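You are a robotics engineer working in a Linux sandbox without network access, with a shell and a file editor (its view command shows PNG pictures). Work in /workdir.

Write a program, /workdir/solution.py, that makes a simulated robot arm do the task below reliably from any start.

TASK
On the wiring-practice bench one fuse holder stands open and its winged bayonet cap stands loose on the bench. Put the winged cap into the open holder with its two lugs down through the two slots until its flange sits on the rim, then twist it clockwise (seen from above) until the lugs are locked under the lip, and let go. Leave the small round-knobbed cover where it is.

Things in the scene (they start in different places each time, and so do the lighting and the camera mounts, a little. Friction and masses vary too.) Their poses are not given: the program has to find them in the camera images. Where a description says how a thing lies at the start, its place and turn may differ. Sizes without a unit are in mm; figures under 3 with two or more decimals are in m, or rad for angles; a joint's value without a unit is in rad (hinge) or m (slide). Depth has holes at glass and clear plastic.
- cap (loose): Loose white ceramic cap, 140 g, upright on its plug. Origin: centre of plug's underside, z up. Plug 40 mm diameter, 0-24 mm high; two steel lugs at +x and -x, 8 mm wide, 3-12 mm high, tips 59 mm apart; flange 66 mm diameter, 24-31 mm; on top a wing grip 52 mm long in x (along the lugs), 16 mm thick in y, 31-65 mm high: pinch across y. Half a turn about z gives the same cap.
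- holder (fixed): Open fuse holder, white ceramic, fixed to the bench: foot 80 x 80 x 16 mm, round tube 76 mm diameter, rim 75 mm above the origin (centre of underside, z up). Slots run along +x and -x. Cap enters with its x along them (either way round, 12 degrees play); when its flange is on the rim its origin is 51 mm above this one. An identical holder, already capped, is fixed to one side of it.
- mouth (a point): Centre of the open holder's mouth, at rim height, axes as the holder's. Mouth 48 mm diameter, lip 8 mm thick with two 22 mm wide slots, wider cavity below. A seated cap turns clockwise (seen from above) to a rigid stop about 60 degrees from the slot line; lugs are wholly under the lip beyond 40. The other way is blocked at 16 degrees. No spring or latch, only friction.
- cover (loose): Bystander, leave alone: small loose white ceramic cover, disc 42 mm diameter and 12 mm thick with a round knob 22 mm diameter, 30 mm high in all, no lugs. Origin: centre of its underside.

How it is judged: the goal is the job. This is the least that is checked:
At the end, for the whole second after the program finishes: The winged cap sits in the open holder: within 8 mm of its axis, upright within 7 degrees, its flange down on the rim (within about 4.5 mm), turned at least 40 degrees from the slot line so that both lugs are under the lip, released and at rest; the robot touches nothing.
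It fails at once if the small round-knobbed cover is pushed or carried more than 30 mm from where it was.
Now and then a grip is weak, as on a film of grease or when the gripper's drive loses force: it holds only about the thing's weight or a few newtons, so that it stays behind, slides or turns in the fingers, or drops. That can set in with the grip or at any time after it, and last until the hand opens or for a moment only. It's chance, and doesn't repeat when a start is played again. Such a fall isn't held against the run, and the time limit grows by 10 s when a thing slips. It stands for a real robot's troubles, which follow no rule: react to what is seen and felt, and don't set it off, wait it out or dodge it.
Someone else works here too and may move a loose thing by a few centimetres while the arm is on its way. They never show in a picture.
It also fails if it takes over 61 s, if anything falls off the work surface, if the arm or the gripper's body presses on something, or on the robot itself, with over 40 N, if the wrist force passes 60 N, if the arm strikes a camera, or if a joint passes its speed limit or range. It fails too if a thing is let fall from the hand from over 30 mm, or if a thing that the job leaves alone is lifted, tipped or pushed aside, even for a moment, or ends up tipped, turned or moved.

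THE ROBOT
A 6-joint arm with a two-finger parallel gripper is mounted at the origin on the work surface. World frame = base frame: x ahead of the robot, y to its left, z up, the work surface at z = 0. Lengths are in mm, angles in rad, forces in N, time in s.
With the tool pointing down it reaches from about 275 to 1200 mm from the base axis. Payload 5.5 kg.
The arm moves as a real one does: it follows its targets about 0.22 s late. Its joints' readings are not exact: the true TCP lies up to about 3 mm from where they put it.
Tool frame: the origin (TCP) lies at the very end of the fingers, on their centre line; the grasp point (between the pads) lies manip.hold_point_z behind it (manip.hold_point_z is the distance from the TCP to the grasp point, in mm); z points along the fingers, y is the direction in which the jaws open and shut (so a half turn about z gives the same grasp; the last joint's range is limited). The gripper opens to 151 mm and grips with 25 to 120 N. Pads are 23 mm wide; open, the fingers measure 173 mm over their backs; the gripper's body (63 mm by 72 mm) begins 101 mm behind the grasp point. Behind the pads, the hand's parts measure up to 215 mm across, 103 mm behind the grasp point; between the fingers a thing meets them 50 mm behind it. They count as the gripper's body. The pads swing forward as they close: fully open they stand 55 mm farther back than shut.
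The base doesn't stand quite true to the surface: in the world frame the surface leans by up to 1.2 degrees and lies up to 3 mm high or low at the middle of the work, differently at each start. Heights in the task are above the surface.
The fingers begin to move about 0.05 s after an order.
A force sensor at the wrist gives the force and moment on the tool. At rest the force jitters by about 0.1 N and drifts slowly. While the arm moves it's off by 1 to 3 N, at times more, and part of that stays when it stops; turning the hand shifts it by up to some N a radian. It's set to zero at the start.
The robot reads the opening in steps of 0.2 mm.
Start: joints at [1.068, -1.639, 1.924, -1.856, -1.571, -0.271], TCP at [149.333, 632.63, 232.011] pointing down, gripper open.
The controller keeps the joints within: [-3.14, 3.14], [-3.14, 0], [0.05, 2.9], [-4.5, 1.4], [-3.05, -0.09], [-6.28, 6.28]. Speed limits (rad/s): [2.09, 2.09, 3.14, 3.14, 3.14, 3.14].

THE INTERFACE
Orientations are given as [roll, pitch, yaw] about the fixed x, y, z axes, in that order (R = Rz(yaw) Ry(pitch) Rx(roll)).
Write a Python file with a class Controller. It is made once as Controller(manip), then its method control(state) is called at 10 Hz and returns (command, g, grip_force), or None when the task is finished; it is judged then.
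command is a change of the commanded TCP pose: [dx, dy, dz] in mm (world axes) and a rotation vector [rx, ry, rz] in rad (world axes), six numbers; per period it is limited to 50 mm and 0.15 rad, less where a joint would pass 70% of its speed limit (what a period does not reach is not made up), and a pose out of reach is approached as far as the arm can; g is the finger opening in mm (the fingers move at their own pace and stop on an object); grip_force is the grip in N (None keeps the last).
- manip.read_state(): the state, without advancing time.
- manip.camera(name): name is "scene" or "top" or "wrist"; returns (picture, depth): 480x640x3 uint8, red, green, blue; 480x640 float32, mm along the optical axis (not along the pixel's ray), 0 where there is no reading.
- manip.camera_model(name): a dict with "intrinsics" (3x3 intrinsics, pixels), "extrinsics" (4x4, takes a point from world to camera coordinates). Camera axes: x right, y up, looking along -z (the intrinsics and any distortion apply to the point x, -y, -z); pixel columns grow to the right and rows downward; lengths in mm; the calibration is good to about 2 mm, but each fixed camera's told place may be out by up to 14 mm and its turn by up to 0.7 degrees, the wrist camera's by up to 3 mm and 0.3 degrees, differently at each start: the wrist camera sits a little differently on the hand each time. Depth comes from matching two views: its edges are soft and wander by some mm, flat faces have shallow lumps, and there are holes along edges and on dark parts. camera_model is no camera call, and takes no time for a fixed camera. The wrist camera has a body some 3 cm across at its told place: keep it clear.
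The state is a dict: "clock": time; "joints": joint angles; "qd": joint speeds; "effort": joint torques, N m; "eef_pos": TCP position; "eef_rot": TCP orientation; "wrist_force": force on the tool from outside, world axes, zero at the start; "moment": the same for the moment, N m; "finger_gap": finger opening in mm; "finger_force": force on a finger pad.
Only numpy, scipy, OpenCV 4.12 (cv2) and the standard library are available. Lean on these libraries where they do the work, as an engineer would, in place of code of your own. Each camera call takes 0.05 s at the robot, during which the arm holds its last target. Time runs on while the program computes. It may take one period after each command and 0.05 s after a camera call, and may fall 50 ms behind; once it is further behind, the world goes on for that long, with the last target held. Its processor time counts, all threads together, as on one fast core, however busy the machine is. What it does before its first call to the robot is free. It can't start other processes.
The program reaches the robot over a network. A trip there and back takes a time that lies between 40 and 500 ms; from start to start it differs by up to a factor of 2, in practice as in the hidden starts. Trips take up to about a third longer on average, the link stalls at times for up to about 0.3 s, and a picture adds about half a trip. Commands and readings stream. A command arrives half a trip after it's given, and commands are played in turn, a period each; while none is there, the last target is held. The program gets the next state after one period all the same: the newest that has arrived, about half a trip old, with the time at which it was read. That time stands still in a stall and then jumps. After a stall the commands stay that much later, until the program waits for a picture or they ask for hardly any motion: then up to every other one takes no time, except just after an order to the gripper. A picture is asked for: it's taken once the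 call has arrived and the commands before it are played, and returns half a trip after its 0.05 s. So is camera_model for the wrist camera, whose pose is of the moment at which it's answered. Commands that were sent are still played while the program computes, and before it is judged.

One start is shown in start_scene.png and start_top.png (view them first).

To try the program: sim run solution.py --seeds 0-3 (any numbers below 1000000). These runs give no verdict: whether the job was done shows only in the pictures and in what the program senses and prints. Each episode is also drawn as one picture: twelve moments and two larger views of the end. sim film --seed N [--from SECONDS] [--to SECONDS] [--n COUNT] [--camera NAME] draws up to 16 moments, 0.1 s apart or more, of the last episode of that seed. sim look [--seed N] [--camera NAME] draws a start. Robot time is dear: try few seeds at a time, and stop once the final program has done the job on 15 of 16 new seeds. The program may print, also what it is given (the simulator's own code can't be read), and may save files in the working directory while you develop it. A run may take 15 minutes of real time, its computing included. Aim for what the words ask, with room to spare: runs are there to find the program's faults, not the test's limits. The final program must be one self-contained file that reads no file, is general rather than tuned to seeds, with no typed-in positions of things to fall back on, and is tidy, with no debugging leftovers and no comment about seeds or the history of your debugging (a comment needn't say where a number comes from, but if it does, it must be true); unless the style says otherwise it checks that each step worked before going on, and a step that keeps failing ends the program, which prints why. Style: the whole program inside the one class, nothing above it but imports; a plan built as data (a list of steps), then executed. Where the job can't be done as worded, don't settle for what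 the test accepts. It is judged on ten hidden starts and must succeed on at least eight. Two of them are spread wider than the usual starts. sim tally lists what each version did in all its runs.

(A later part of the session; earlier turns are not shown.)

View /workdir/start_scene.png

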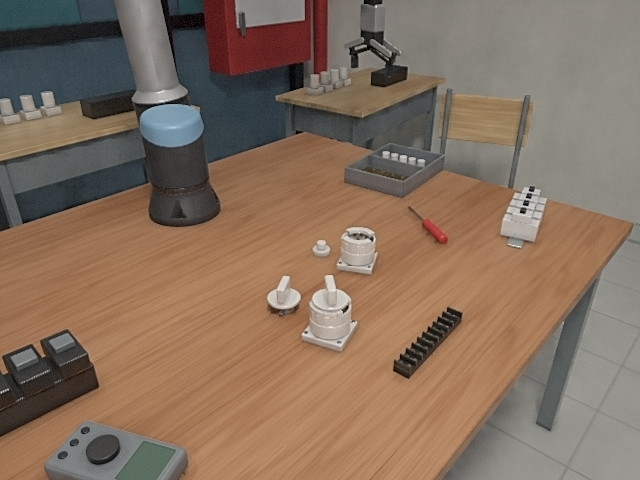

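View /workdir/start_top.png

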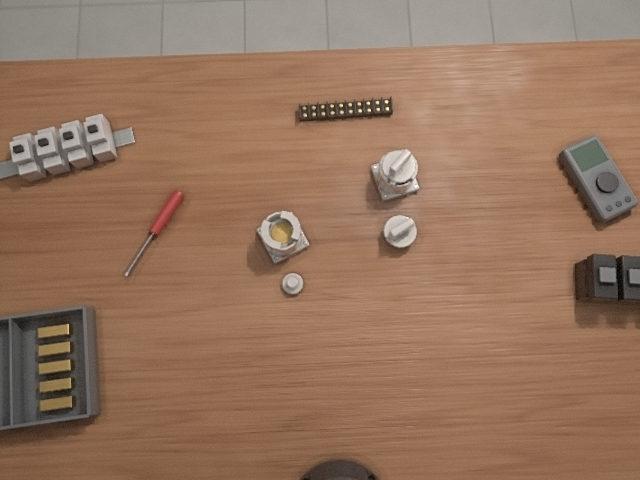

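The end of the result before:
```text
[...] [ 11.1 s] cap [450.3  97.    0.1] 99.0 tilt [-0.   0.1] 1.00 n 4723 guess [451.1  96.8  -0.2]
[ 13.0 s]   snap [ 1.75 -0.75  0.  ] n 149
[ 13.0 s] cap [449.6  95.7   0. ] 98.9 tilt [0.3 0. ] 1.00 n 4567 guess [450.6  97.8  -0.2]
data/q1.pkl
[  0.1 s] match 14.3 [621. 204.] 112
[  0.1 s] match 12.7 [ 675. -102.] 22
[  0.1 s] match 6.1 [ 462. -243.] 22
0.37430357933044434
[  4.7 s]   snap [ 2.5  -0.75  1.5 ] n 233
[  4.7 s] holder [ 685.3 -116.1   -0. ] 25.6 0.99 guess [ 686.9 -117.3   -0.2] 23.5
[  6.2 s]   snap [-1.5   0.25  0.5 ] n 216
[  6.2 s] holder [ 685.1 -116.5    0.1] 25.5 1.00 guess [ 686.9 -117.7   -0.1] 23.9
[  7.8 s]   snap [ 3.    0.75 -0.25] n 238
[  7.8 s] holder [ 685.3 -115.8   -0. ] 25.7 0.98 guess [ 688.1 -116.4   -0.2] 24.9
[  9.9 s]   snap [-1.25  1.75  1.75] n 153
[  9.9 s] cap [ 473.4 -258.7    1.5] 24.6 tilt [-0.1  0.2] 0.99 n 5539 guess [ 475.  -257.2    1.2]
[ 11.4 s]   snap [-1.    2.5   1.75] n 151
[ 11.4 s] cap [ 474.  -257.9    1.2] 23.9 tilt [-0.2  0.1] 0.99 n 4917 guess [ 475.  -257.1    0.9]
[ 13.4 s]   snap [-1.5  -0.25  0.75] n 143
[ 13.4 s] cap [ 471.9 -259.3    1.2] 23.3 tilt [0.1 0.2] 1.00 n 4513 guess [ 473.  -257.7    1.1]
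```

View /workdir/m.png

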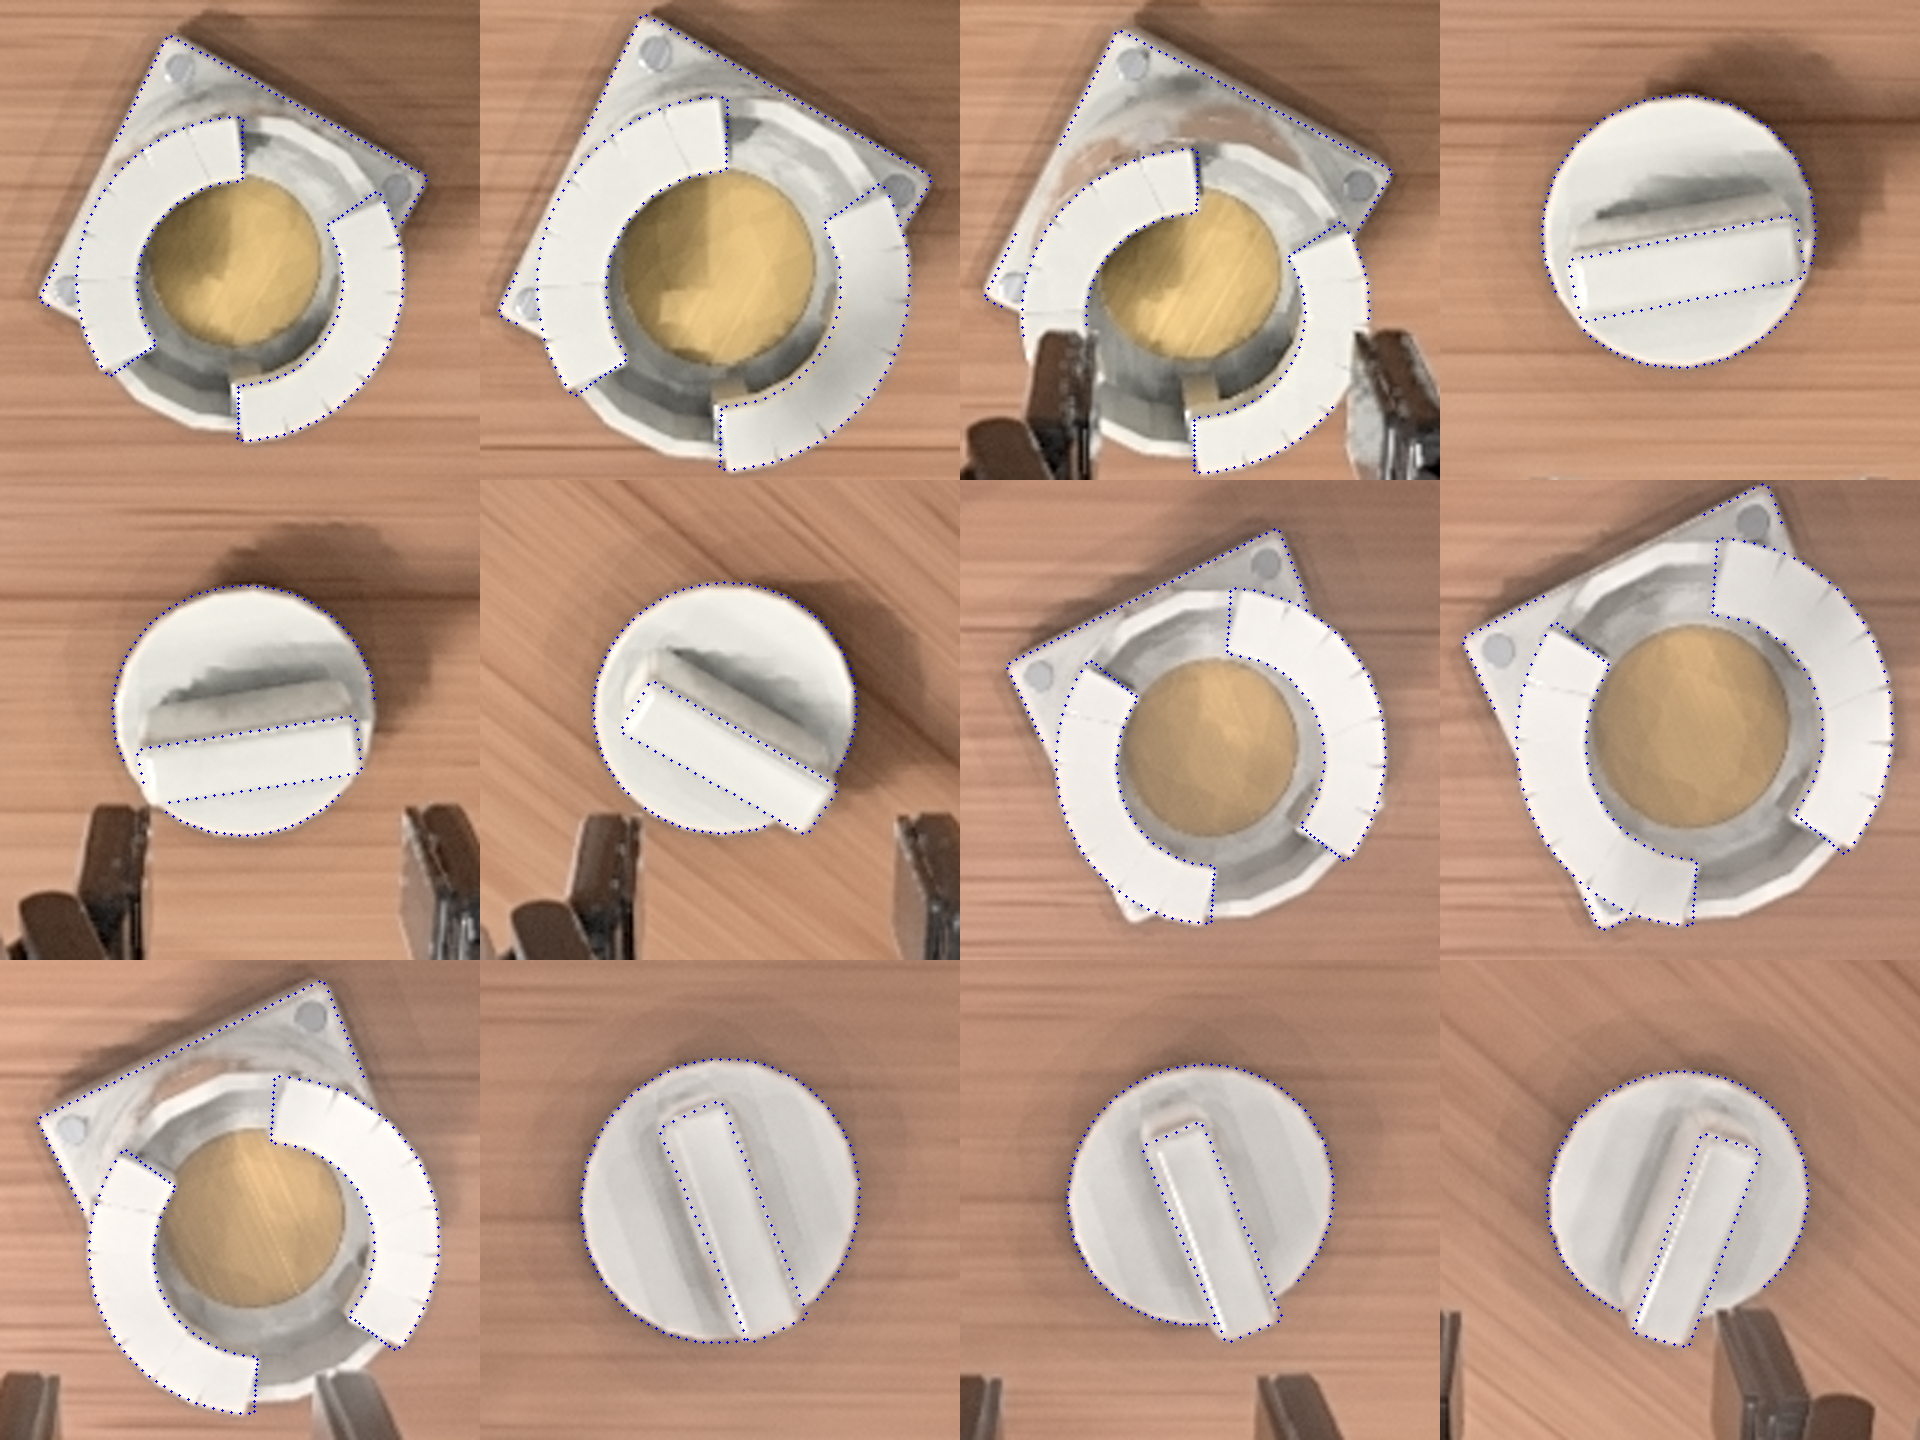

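```bash
cd /workdir; cat > wrap.txt <<'E'

import pickle as _pk
np.set_printoptions(suppress=True)
_Base = Controller
class Controller(_Base):
    def __init__(self, manip):
        super().__init__(manip); self._log=[]; self._views=[]; self._msgs=[]
    def report(self, t):
        self._msgs.append((self.state['clock'],t)); super().report(t)
    def look(self, camera):
        p=super().look(camera)
        self._views.append(dict(view=self.view,state=self.state,bench=self.bench,cam=camera,cap=self.cap,held=self.held,holder=self.holder,capped=self.capped,target=self.target.copy()))
        return p
    def control(self, state):
        r=None
        try:
            r=super().control(state)
            self._log.append((state,self.target.copy(),self.measured(),self.opening))
            return r
        finally:
            if r is None:
                key=int(self.manip.camera_model('top')['intrinsics'][0,2]*1000)
                print('log',key)
                _pk.dump(dict(log=self._log,views=self._views,msgs=self._msgs),open(f'data/r{key}.pkl','wb'))
E
cat > go.sh <<'E'
cat solution.py wrap.txt $2 > dev.py; sim run dev.py --seeds $1
E
cat > lg.py <<'E'
import pickle,sys,numpy as np
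np.set_printoptions(suppress=True,precision=2,linewidth=200)
d=pickle.load(open(f'data/r{sys.argv[1]}.pkl','rb'));a,b=map(float,sys.argv[2:4])
for st,t,m,o in d['log']:
    if a<=st['clock']<=b:
        k=np.array([1,1,1,57.3,57.3]); print('%.2f'%st['clock'],(m*k)[:4],((t-m)*k)[:4],st['wrist_force'],st['moment'],o,'%.1f %.1f'%(st['finger_gap'],st['finger_force']))
E
sh go.sh 0-1
```

```text
seed 0: ran (28.81 s, 0.84 s of it while the program computed)
  peaks (forces smoothed over 0.04 s; joint_speed as a share of its limit): {'wrist_N': 34.21, 'joint_speed': 0.41}
  printed:
    [  0.2 s] match 13.2 [687. -66.] 158
    [  0.2 s] match 12.5 [654.  69.] 0
    [  0.2 s] match 6.7 [462.  93.] 112
    [  0.6 s] survey: done
    [  4.3 s]   snap [ 1.75  1.   -0.5 ] n 221
    [  4.3 s] holder [644.6  71.4  -0. ] 152.0 0.99 guess [645.5  74.1  -0.2] 153.1
    [  4.3 s] measure holder: done
    [  6.7 s]   snap [ 2.   -2.    0.75] n 151
    [  6.7 s] cap [451.3  94.   -1. ] 99.9 tilt [-0.4  0. ] 0.99 n 4304 guess [450.   95.7  -1.3]
    [  6.7 s] find cap: done
    [  8.6 s]   snap [ 1.25  1.   -0.5 ] n 128
    [  8.6 s] cap [450.7  94.2  -1.2] 97.1 tilt [0.3 0.2] 1.00 n 6456 guess [450.1  96.3  -1.5]
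    [ 11.2 s] grasp: done
    [ 12.5 s]   snap [1.5  1.75 0.25] n 107
    [ 12.5 s] held [ 0.  -0.5 38.3] 178.3 tilt [0.4 0.2] 1.00 n 5590
    [ 12.5 s] lift: done
    [ 16.0 s]   snap [ 1.5   1.   -0.75] n 97
    [ 16.0 s] held [-0.  -0.3 38.3] 1.3 tilt [0.4 0.2] 1.00 n 5422
    [ 16.0 s]   snap [-2.5   0.5   0.75] n 231
    [ 16.0 s] holder [646.9  72.3  -0.3] 151.5 0.99 guess [645.5  72.5  -0.4] 150.7
    [ 16.0 s] carry: done
    [ 17.8 s]   snap [ 0.5   1.25 -0.75] n 104
    [ 17.8 s] held [-1.1 -0.2 38.3] 0.6 tilt [0.3 0.3] 1.00 n 5510
    [ 21.9 s] insert: done
    [ 24.6 s] twist: done
    [ 26.6 s] release: done
    [ 27.2 s]   snap [ 0.5  1.  -2.5] n 142
    [ 27.2 s] cap [644.3  72.1  50.9] 98.0 tilt [0.1 0. ] 1.00 n 5922 guess [644.6  75.4  50.6]
    [ 27.2 s] [ 2.18303017  1.37371996 51.22235294  1.        ] 53.51539661551932
    [ 27.4 s] verify: done
    log 329248
seed 1: ran (27.53 s, 0.82 s of it while the program computed)
  peaks (forces smoothed over 0.04 s; joint_speed as a share of its limit): {'wrist_N': 22.87, 'joint_speed': 0.44}
  printed:
    [  0.1 s] match 14.3 [621. 204.] 112
    [  0.1 s] match 12.7 [ 675. -102.] 22
    [  0.1 s] match 6.1 [ 462. -243.] 22
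    [  0.5 s] survey: done
    [  4.7 s]   snap [3.   0.   1.25] n 228
    [  4.7 s] holder [ 683.5 -120.4    0.1] 25.2 0.99 guess [ 683.5 -117.1   -0.1] 27.2
    [  4.7 s] measure holder: done
    [  6.9 s]   snap [-1.    0.75  3.75] n 151
    [  6.9 s] cap [ 472.3 -258.9    0. ] 25.9 tilt [-0.2 -0.1] 1.00 n 4326 guess [ 474.4 -257.4   -0.2]
    [  6.9 s] find cap: done
    [  8.7 s]   snap [-0.75 -1.5  -3.75] n 127
    [  8.7 s] cap [ 472.8 -259.    -0.1] 16.2 tilt [ 0.2 -0.2] 0.99 n 6380 guess [ 475.2 -257.7   -0.4]
    [ 11.4 s] grasp: done
    [ 12.6 s]   snap [-1.   -1.25 -1.  ] n 105
    [ 12.6 s] held [ 0.7 -3.1 38.4] 1.4 tilt [0.1 0.6] 0.99 n 5591
    [ 12.6 s] lift: done
    [ 15.7 s]   snap [-1.5  0.  -3. ] n 101
    [ 15.7 s] held [ 1.  -2.8 38.4] 1.6 tilt [-0.1  0.2] 1.00 n 5404
    [ 15.7 s]   snap [ 2.75 -0.5   1.  ] n 230
    [ 15.7 s] holder [ 684.3 -117.7    0.1] 25.4 0.99 guess [ 685.8 -117.6   -0.1] 24.3
    [ 15.7 s] carry: done
    [ 17.4 s]   snap [ 0.5 -0.5 -2.5] n 98
    [ 17.4 s] held [-0.6 -3.2 38.4] 2.5 tilt [0.1 0.4] 0.99 n 5547
    [ 21.2 s] insert: done
    [ 23.7 s] twist: done
    [ 25.6 s] release: done
    [ 25.9 s]   snap [ 0.   -1.5  -0.75] n 138
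    [ 25.9 s] cap [ 687.4 -116.1   51.2] 151.1 tilt [-0.2 -0.8] 1.00 n 5929 guess [ 690.3 -118.5   50.8]
    [ 25.9 s] [-3.43788408 -0.07741216 51.06324669  1.        ] 54.31565912660494
    [ 26.1 s] verify: done
    log 329248
seed 0 drawn, picture: /workdir/pics/film_15_0.png
seed 1 drawn, picture: /workdir/pics/film_15_1.png
2 run
```

```bash
cd /workdir; sed -i "s/int(self.manip.camera_model('top')\['intrinsics'\]\[0,2\]\*1000)/int(-self.manip.camera_model('top')['extrinsics'][2,3]*100)/" wrap.txt; python3 lg.py 329248 9.5 12.5;  python3 lg.py 329248 17 26
cat > vw.py <<'E'
import pickle,sys,cv2,numpy as np
d=pickle.load(open(f'data/r{sys.argv[1]}.pkl','rb'))
V=[v for v in d['views'] if v['cam']=='wrist']
o=[cv2.putText(cv2.resize(v['view'][0][20:380,100:580,::-1],(480,360)),'%.1f'%v['state']['clock'],(5,25),0,.8,(255,0,0),2) for v in V][:16]
o+=[o[0]*0]*(-len(o)%4)
cv2.imwrite('m.png',np.vstack([np.hstack(o[i:i+4]) for i in range(0,len(o),4)]))
E
python3 vw.py 329248
```

View /workdir/m.png

View /workdir/pics/film_15_0.png

```text
9.56 [ 472.8  -259.     71.01   17.26] [  0.04   0.01 -13.83  -1.04] [-0.19  0.3   0.4 ] [ 0.01 -0.1  -0.  ] 38.0 38.0 0.0
9.66 [ 472.86 -259.03   69.46   16.68] [ -0.02   0.04 -17.76  -0.46] [-0.38 -0.22  0.37] [-0.   -0.09  0.01] 38.0 38.0 0.0
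9.76 [ 472.89 -259.07   66.78   16.42] [ -0.05   0.08 -20.28  -0.2 ] [-0.37 -0.04  0.58] [ 0.02 -0.1  -0.  ] 38.0 38.0 0.0
9.86 [ 472.89 -259.1    62.95   16.3 ] [ -0.05   0.11 -20.84  -0.08] [-0.22 -0.15  0.32] [ 0.01 -0.08  0.  ] 38.0 38.0 0.0
9.95 [ 472.9  -259.05   58.7    16.26] [ -0.06   0.06 -19.63  -0.04] [-0.41 -0.03 -0.14] [ 0.01 -0.09  0.  ] 38.0 38.0 0.0
10.05 [ 472.88 -259.05   53.68   16.24] [ -0.04   0.06 -15.74  -0.02] [0.28 0.23 0.6 ] [ 0.01 -0.09 -0.01] 38.0 38.0 0.0
10.16 [ 472.86 -259.02   48.36   16.23] [ -0.02   0.03 -10.42  -0.01] [-0.49 -0.11  0.3 ] [ 0.   -0.09 -0.01] 38.0 38.0 0.0
10.26 [ 472.83 -259.     44.13   16.22] [ 0.01  0.01 -6.19 -0.  ] [-0.1  -0.11  0.29] [ 0.02 -0.08 -0.  ] 38.0 38.0 0.0
10.35 [ 472.8  -258.96   41.26   16.22] [ 0.04 -0.03 -3.32 -0.  ] [-0.25 -0.21 -0.05] [ 0.01 -0.09  0.  ] 38.0 38.0 0.0
10.46 [ 472.79 -258.94   39.32   16.22] [ 0.05 -0.05 -1.38 -0.  ] [-0.27  0.09  0.03] [ 0.02 -0.09 -0.  ] 38.0 38.0 0.0
10.56 [ 472.81 -258.95   38.52   16.22] [ 0.03 -0.04 -0.58  0.  ] [-0.35 -0.01 -0.19] [-0.01 -0.09  0.01] 0.0 38.0 0.0
10.66 [ 472.82 -258.97   38.19   16.22] [ 0.02 -0.02 -0.25 -0.  ] [-0.35  0.13  0.09] [ 0.01 -0.08  0.  ] 0.0 38.0 0.0
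10.76 [ 472.84 -258.99   38.06   16.22] [-0.    0.   -0.11  0.  ] [-0.4   0.05 -0.14] [ 0.01 -0.08 -0.01] 0.0 34.2 0.0
10.85 [ 472.87 -259.07   38.04   16.22] [-0.03  0.08 -0.1   0.  ] [-0.2   0.29  0.06] [ 0.01 -0.08 -0.01] 0.0 19.8 0.1
10.96 [ 473.15 -259.35   38.34   16.22] [-0.31  0.37 -0.4   0.  ] [-0.2  -0.04  4.58] [-0.06 -0.06  0.  ] 0.0 14.0 41.4
11.06 [ 473.15 -259.35   38.34   16.22] [-0.31  0.36 -0.4   0.  ] [-0.4  -0.06  5.04] [-0.01 -0.01 -0.  ] 0.0 14.0 41.6
11.14 [ 473.16 -259.36   38.36   16.22] [-0.32  0.37 -0.42  0.  ] [-0.37  0.02  5.2 ] [-0.02  0.01 -0.  ] 0.0 14.0 41.6
11.26 [ 473.16 -259.36   38.35   16.22] [-0.32  0.37 -0.41  0.  ] [-0.4   0.02  5.28] [0.   0.01 0.  ] 0.0 14.0 41.6
11.36 [ 473.16 -259.37   38.36   16.22] [-0.32  0.38  3.47  0.  ] [-0.42  0.    5.29] [0.01 0.01 0.01] 0.0 14.0 41.6
11.46 [ 473.15 -259.36   38.35   16.22] [-0.31  0.37 10.7   0.  ] [-0.48  0.03  5.23] [0.   0.01 0.01] 0.0 14.0 41.6
11.56 [ 473.14 -259.34   38.39   16.22] [-0.3   0.35 14.55  0.  ] [ 0.33 -0.83  1.8 ] [-0.33 -0.32  0.01] 0.0 14.0 41.1
11.66 [ 472.71 -258.85   39.09   16.22] [ 0.13 -0.14 13.85  0.  ] [-0.57 -0.22 -2.35] [ 0.02 -0.08 -0.01] 0.0 14.0 40.6
11.76 [ 472.66 -258.76   42.43   16.22] [ 0.18 -0.23 10.51 -0.  ] [-0.13 -0.09 -1.83] [ 0.01 -0.08 -0.  ] 0.0 14.0 40.6
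11.86 [ 472.76 -258.89   46.88   16.22] [ 0.08 -0.1   6.06 -0.  ] [-0.68  0.02 -1.05] [ 0.02 -0.09 -0.  ] 0.0 14.0 40.6
11.96 [ 472.83 -258.97   50.07   16.22] [ 0.01 -0.02  2.87 -0.  ] [-0.12 -0.14 -1.17] [ 0.01 -0.09  0.01] 0.0 14.0 40.6
12.06 [ 472.81 -258.94   51.64   16.22] [ 0.03 -0.05  1.3  -0.  ] [-0.31  0.04 -1.44] [ 0.02 -0.1   0.  ] 0.0 14.0 40.6
12.16 [ 472.77 -258.92   52.31   16.22] [ 0.07 -0.07  0.63 -0.  ] [-0.29  0.02 -1.68] [-0.01 -0.09 -0.  ] 0.0 14.0 40.6
12.26 [ 472.74 -258.88   52.8    16.22] [ 0.1  -0.11  6.63 -0.  ] [-0.41  0.17 -1.66] [-0.01 -0.08 -0.01] 0.0 14.0 40.6
17.00 [ 684.02 -120.75  118.21   25.38] [ 0.58  0.11 -0.71 -0.  ] [-0.38 -0.   -1.58] [ 0.03 -0.09  0.01] 0.0 14.0 40.6
17.11 [ 684.45 -120.57  117.35   25.38] [ 1.36  0.28 -1.05 -0.  ] [-0.4  -0.03 -1.6 ] [ 0.03 -0.08  0.  ] 0.0 14.0 40.6
17.61 [ 684.47 -120.58  117.33   25.38] [ 1.76  0.29 -2.23 -0.  ] [-0.48  0.09 -1.56] [ 0.02 -0.09  0.  ] 0.0 14.0 40.6
17.71 [ 684.53 -120.57  117.3    25.38] [ 1.7   0.28 -3.39 -0.  ] [-0.46  0.13 -1.61] [-0.   -0.07  0.01] 0.0 14.0 40.6
17.80 [ 684.89 -120.47  116.94   25.38] [ 1.33  0.18 -4.   -0.  ] [-0.48  0.15 -1.51] [ 0.   -0.08  0.01] 0.0 14.0 40.6
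17.91 [ 685.46 -120.35  116.12   25.38] [ 0.76  0.06 -4.   -0.  ] [-0.23  0.12 -1.56] [ 0.01 -0.1   0.  ] 0.0 14.0 40.6
18.01 [ 685.79 -120.27  115.14   25.38] [ 0.43 -0.02 -4.   -0.  ] [-0.46  0.07 -1.65] [ 0.01 -0.09  0.01] 0.0 14.0 40.6
18.10 [ 685.94 -120.25  114.19   25.38] [ 0.28 -0.04 -4.   -0.  ] [-0.12 -0.01 -1.6 ] [ 0.   -0.08  0.01] 0.0 14.0 40.6
18.21 [ 686.03 -120.24  113.15   25.38] [ 0.19 -0.05 -4.   -0.  ] [-0.28 -0.04 -1.61] [ 0.02 -0.1   0.  ] 0.0 14.0 40.6
18.31 [ 686.07 -120.24  112.22   25.37] [ 0.15 -0.05 -4.    0.  ] [-0.2  -0.1  -1.65] [ 0.01 -0.09 -0.  ] 0.0 14.0 40.6
18.41 [ 686.07 -120.23  111.26   25.38] [ 0.16 -0.06 -4.   -0.  ] [-0.17 -0.23 -1.53] [ 0.01 -0.07  0.01] 0.0 14.0 40.6
18.51 [ 686.09 -120.24  110.3    25.38] [ 0.13 -0.05 -4.   -0.  ] [-0.55 -0.01 -1.52] [-0.   -0.08 -0.  ] 0.0 14.0 40.6
18.61 [ 686.08 -120.24  109.32   25.38] [ 0.14 -0.05 -4.    0.  ] [-0.3   0.12 -1.64] [-0.   -0.08 -0.  ] 0.0 14.0 40.6
18.70 [ 686.08 -120.24  108.45   25.37] [ 0.14 -0.05 -4.    0.  ] [-0.2  -0.11 -1.5 ] [ 0.01 -0.09  0.  ] 0.0 14.0 40.6
18.81 [ 686.08 -120.24  107.4    25.38] [ 0.14 -0.05 -4.    0.  ] [-0.21 -0.05 -1.65] [ 0.01 -0.07 -0.01] 0.0 14.0 40.6
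18.91 [ 686.08 -120.23  106.44   25.38] [ 0.14 -0.06 -4.   -0.  ] [-0.22 -0.29 -1.63] [ 0.01 -0.08  0.01] 0.0 14.0 40.6
19.00 [ 686.08 -120.22  105.56   25.38] [ 0.14 -0.07 -4.   -0.  ] [-0.33 -0.07 -1.68] [ 0.01 -0.09 -0.  ] 0.0 14.0 40.6
19.11 [ 686.08 -120.23  104.53   25.38] [ 0.14 -0.06 -4.   -0.  ] [-0.42 -0.22 -1.74] [ 0.   -0.07 -0.  ] 0.0 14.0 40.6
19.21 [ 686.09 -120.23  103.57   25.38] [ 0.13 -0.06 -4.   -0.  ] [-0.4  -0.13 -1.56] [ 0.02 -0.08 -0.  ] 0.0 14.0 40.6
19.31 [ 686.07 -120.24  102.6    25.37] [ 0.15 -0.05 -4.    0.  ] [-0.07 -0.17 -1.66] [ 0.02 -0.08  0.  ] 0.0 14.0 40.6
19.41 [ 686.08 -120.23  101.65   25.38] [ 0.14 -0.06 -4.   -0.  ] [-0.13 -0.17 -1.63] [ 0.01 -0.07 -0.01] 0.0 14.0 40.6
19.50 [ 686.08 -120.23  100.76   25.38] [ 0.14 -0.07 -4.   -0.  ] [-0.35 -0.02 -1.47] [-0.01 -0.09  0.  ] 0.0 14.0 40.6
19.61 [ 686.08 -120.23   99.71   25.38] [ 0.14 -0.06 -4.   -0.  ] [-0.45 -0.07 -1.53] [ 0.01 -0.08  0.  ] 0.0 14.0 40.6
19.71 [ 686.08 -120.23   98.76   25.38] [ 0.14 -0.06 -4.    0.  ] [-0.58 -0.27 -1.5 ] [-0.01 -0.09  0.01] 0.0 14.0 40.6
19.81 [ 686.09 -120.24   97.82   25.38] [ 0.13 -0.05 -4.    0.  ] [-0.18 -0.39 -1.64] [ 0.01 -0.09  0.01] 0.0 14.0 40.6
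19.91 [ 686.08 -120.24   96.85   25.38] [ 0.14 -0.05 -4.    0.  ] [-0.27 -0.08 -1.67] [ 0.01 -0.08 -0.  ] 0.0 14.0 40.6
20.00 [ 686.08 -120.23   95.96   25.38] [ 0.14 -0.06 -4.   -0.  ] [-0.39  0.   -1.63] [ 0.01 -0.07 -0.01] 0.0 14.0 40.6
20.11 [ 686.08 -120.24   94.92   25.38] [ 0.14 -0.05 -4.    0.  ] [-0.45  0.07 -1.74] [ 0.   -0.07 -0.01] 0.0 14.0 40.6
20.21 [ 686.08 -120.23   93.96   25.38] [ 0.14 -0.06 -4.    0.  ] [-0.41  0.16 -1.51] [ 0.01 -0.1   0.01] 0.0 14.0 40.6
20.29 [ 686.08 -120.23   93.17   25.38] [ 0.14 -0.06 -4.    0.  ] [-0.34  0.1  -1.74] [-0.   -0.08 -0.  ] 0.0 14.0 40.6
20.41 [ 686.08 -120.23   92.06   25.38] [ 0.14 -0.06 -4.    0.  ] [-0.35  0.09 -1.77] [ 0.02 -0.08  0.01] 0.0 14.0 40.6
20.50 [ 686.09 -120.22   91.16   25.38] [ 0.13 -0.07 -4.   -0.  ] [-0.23  0.02 -1.7 ] [ 0.03 -0.09  0.  ] 0.0 14.0 40.6
20.60 [ 686.08 -120.23   90.23   25.38] [ 0.14 -0.06 -4.    0.  ] [-0.45 -0.18 -1.65] [ 0.01 -0.08 -0.01] 0.0 14.0 40.6
20.70 [ 686.12 -120.24   89.34   25.38] [ 0.1  -0.05  0.5  -0.  ] [-2.34  0.88  6.85] [ 0.32  0.74 -0.01] 0.0 14.0 41.8
20.80 [ 686.75 -120.53   89.22   25.38] [-0.53  0.24  0.62 -0.  ] [-3.43  1.14 15.78] [ 0.54  1.29 -0.02] 0.0 14.0 43.2
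20.91 [ 687.35 -120.78   89.12   25.38] [-1.13  0.49  0.72 -0.  ] [-4.79  1.81 23.54] [ 0.81  1.91 -0.01] 0.0 14.0 44.4
21.01 [ 687.31 -120.75   89.29   25.38] [-1.09  0.46  0.55 -0.  ] [ 1.67 -0.39  6.99] [-0.2  -0.65  0.02] 0.0 14.0 41.9
21.10 [ 686.74 -120.53   89.38   25.38] [-0.52  0.24  0.46  0.  ] [ 0.38 -0.37  1.68] [-0.11 -0.25 -0.  ] 0.0 14.0 41.1
21.21 [ 686.3  -120.34   89.48   25.37] [-0.08  0.05  0.36 -0.35] [-0.16 -0.15 -1.01] [-0.05 -0.12 -0.01] 0.0 14.0 40.7
21.31 [ 686.13 -120.25   89.53   25.38] [ 0.1  -0.04  0.31 -1.38] [-0.28 -0.05 -1.68] [ 0.02 -0.09 -0.  ] 0.0 14.0 40.6
21.41 [ 686.09 -120.23   89.61   25.36] [ 0.13 -0.06  0.23 -2.98] [-0.23 -0.03 -1.69] [ 0.   -0.07 -0.01] 0.0 14.0 40.6
21.51 [ 686.08 -120.23   89.64   25.25] [ 0.14 -0.06  0.2  -5.01] [-0.38 -0.02 -1.79] [ 0.   -0.08  0.  ] 0.0 14.0 40.6
21.61 [ 686.09 -120.23   89.67   24.81] [ 0.14 -0.06  0.17 -7.16] [-0.47 -0.17 -1.48] [ 0.   -0.08 -0.01] 0.0 14.0 40.6
21.71 [ 686.08 -120.23   89.67   23.89] [ 0.14 -0.06  0.17 -9.22] [-0.5  -0.02 -1.35] [ 0.01 -0.08 -0.  ] 0.0 14.0 40.6
21.81 [ 686.08 -120.24   89.67   22.45] [  0.15  -0.05   0.17 -11.08] [-0.31  0.07 -1.25] [ 0.   -0.09  0.01] 0.0 14.0 40.6
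21.91 [ 686.08 -120.24   89.68   20.51] [  0.14  -0.06   0.16 -12.67] [-0.85 -0.36 -1.57] [ 0.   -0.07  0.01] 0.0 14.0 40.6
22.00 [ 686.07 -120.21   89.67   18.32] [  0.15  -0.08   0.17 -14.2 ] [-0.46 -0.03 -1.85] [ 0.01 -0.07  0.  ] 0.0 14.0 40.6
22.10 [ 686.08 -120.23   89.68   15.55] [  0.14  -0.06   0.16 -15.25] [-0.26  0.32 -1.54] [ 0.   -0.08  0.  ] 0.0 14.0 40.6
22.21 [ 686.08 -120.22   89.67   12.16] [  0.14  -0.07   0.17 -15.72] [-0.13  0.03 -1.68] [ 0.   -0.08  0.  ] 0.0 14.0 40.5
22.31 [ 686.07 -120.23   89.67    8.76] [  0.15  -0.06   0.17 -16.14] [-0.04 -0.1  -1.85] [ 0.01 -0.07 -0.  ] 0.0 14.0 40.5
22.41 [ 686.09 -120.22   89.67    5.16] [  0.14  -0.07   0.17 -16.25] [-0.49 -0.15 -1.87] [ 0.01 -0.06 -0.01] 0.0 14.0 40.5
22.51 [ 686.08 -120.23   89.67    1.43] [  0.14  -0.06   0.16 -16.06] [-0.57 -0.48 -1.36] [-0.   -0.09  0.01] 0.0 14.0 40.5
22.61 [ 686.08 -120.24   89.67   -2.35] [  0.15  -0.06   0.17 -15.57] [-0.24  0.03 -1.4 ] [ 0.01 -0.08  0.01] 0.0 14.0 40.5
22.69 [ 686.08 -120.23   89.67   -5.5 ] [  0.14  -0.07   0.17 -15.41] [-0.14 -0.51 -1.16] [ 0.01 -0.07 -0.01] 0.0 14.0 40.5
22.81 [ 686.09 -120.23   89.68   -9.81] [  0.14  -0.06   0.16 -13.69] [-0.46  0.22 -1.51] [ 0.01 -0.08  0.01] 0.0 14.0 40.5
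22.91 [ 686.08 -120.22   89.67  -13.35] [  0.14  -0.07   0.17 -12.29] [-0.21  0.24 -1.62] [ 0.01 -0.08 -0.  ] 0.0 14.0 40.5
23.01 [ 686.08 -120.23   89.67  -16.66] [  0.15  -0.06   0.17 -10.59] [-0.31  0.28 -1.28] [ 0.03 -0.08  0.01] 0.0 14.0 40.5
23.10 [ 686.09 -120.22   89.68  -19.44] [ 0.14 -0.07  0.16 -8.83] [-0.94  0.45 -2.29] [ 0.01 -0.07 -0.01] 0.0 14.0 40.5
23.20 [ 686.07 -120.23   89.67  -22.14] [ 0.15 -0.06  0.17 -6.49] [-0.07  0.34 -1.69] [ 0.03 -0.07 -0.  ] 0.0 14.0 40.5
23.31 [ 686.08 -120.23   89.68  -24.57] [ 0.14 -0.06  0.16 -4.06] [-0.6   0.13 -1.38] [ 0.01 -0.07 -0.01] 0.0 14.0 40.5
23.40 [ 686.09 -120.24   89.68  -26.17] [ 0.14 -0.05  0.16 -2.46] [-0.69  0.06 -1.6 ] [ 0.01 -0.07  0.  ] 0.0 14.0 40.5
23.50 [ 686.09 -120.23   89.68  -27.38] [ 0.14 -0.06  0.16 -1.25] [-0.68  0.15 -1.76] [ 0.01 -0.08 -0.01] 0.0 14.0 40.5
23.61 [ 686.08 -120.22   89.67  -28.09] [ 0.14 -0.07  0.17 -0.54] [-0.63  0.27 -1.6 ] [ 0.02 -0.08 -0.  ] 0.0 14.0 40.5
23.71 [ 686.08 -120.22   89.68  -28.39] [ 0.14 -0.07  0.16 -0.24] [-0.46  0.24 -1.69] [ 0.01 -0.07  0.01] 38.0 14.0 40.5
23.81 [ 686.09 -120.23   89.68  -28.53] [ 0.14 -0.06  0.16 -0.1 ] [-0.54  0.15 -1.64] [ 0.   -0.07 -0.02] 38.0 14.0 40.5
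23.90 [ 686.07 -120.22   89.67  -28.58] [ 0.15 -0.07  0.17 -0.05] [-0.7   0.28 -0.33] [ 0.04 -0.04 -0.01] 38.0 16.7 0.0
24.00 [ 686.21 -120.28   89.81  -28.61] [ 0.01 -0.01  0.03 -0.02] [-0.51  0.49  0.09] [ 0.02 -0.07 -0.  ] 38.0 32.4 0.0
24.09 [ 686.22 -120.29   89.84  -28.62] [ 0.   -0.    0.   -0.01] [-0.48  0.34 -0.03] [ 0.02 -0.08  0.  ] 38.0 38.0 0.0
24.21 [ 686.21 -120.29   89.84  -28.62] [ 0.01 -0.01  0.   -0.  ] [-0.58  0.25 -0.03] [ 0.02 -0.07 -0.  ] 38.0 38.0 0.0
24.31 [ 686.23 -120.3    89.85  -28.63] [-0.01  0.01 -0.01 -0.  ] [-0.54  0.29 -0.06] [ 0.01 -0.07 -0.  ] 38.0 38.0 0.0
24.41 [ 686.22 -120.28   89.84  -28.63] [ 0.   -0.01  0.   -0.  ] [-0.55  0.3  -0.07] [ 0.02 -0.09  0.01] 38.0 38.0 0.0
24.51 [ 686.23 -120.29   89.85  -28.63] [-0.01 -0.    6.23 -0.  ] [-0.48  0.33 -0.08] [ 0.01 -0.07  0.01] 38.0 38.0 0.0
24.60 [ 686.22 -120.29   89.84  -28.63] [ 0.    0.   21.12 -0.  ] [-0.59  0.3  -0.07] [ 0.01 -0.08 -0.  ] 38.0 38.0 0.0
24.71 [ 686.2  -120.29   89.92  -28.63] [ 0.02 -0.   38.8   0.  ] [-0.56  0.39 -0.5 ] [ 0.   -0.09  0.  ] 38.0 38.0 0.0
24.81 [ 686.06 -120.22   91.76  -28.63] [ 0.16 -0.07 51.84  0.  ] [-0.25  0.4  -1.09] [ 0.   -0.08 -0.01] 38.0 38.0 0.0
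24.90 [ 685.99 -120.17   97.49  -28.63] [ 0.23 -0.12 52.35 -0.  ] [-0.35  0.33 -1.61] [ 0.02 -0.07  0.01] 38.0 38.0 0.0
25.00 [ 686.15 -120.25  108.78  -28.63] [ 0.08 -0.04 41.06 -0.  ] [-0.02 -0.07 -0.88] [ 0.01 -0.07  0.  ] 38.0 38.0 0.0
25.10 [ 686.42 -120.38  122.83  -28.63] [-0.19  0.09 27.01 -0.  ] [0.15 0.09 0.79] [ 0.01 -0.08 -0.01] 38.0 38.0 0.0
25.21 [ 686.64 -120.47  136.25  -28.63] [-0.42  0.18 13.59  0.  ] [-0.53  0.19  1.12] [ 0.02 -0.07  0.01] 38.0 38.0 0.0
25.31 [ 686.61 -120.46  143.76  -28.63] [-0.39  0.17  6.08 -0.  ] [-0.45  0.03  0.9 ] [ 0.02 -0.08 -0.01] 38.0 38.0 0.0
25.41 [ 686.46 -120.39  147.26  -28.63] [-0.24  0.1   2.58 -0.  ] [-0.54  0.13  0.36] [ 0.02 -0.07 -0.01] 38.0 38.0 0.0
25.50 [ 686.33 -120.33  148.66  -28.63] [-0.11  0.04  1.17 -0.  ] [-0.61  0.17 -0.16] [ 0.01 -0.09 -0.01] 38.0 38.0 0.0
25.60 [ 686.22 -120.29  149.81  -28.63] [-0.    0.    0.03  0.  ] [-0.53  0.29  0.02] [ 0.01 -0.07 -0.01] 38.0 38.0 0.0
```

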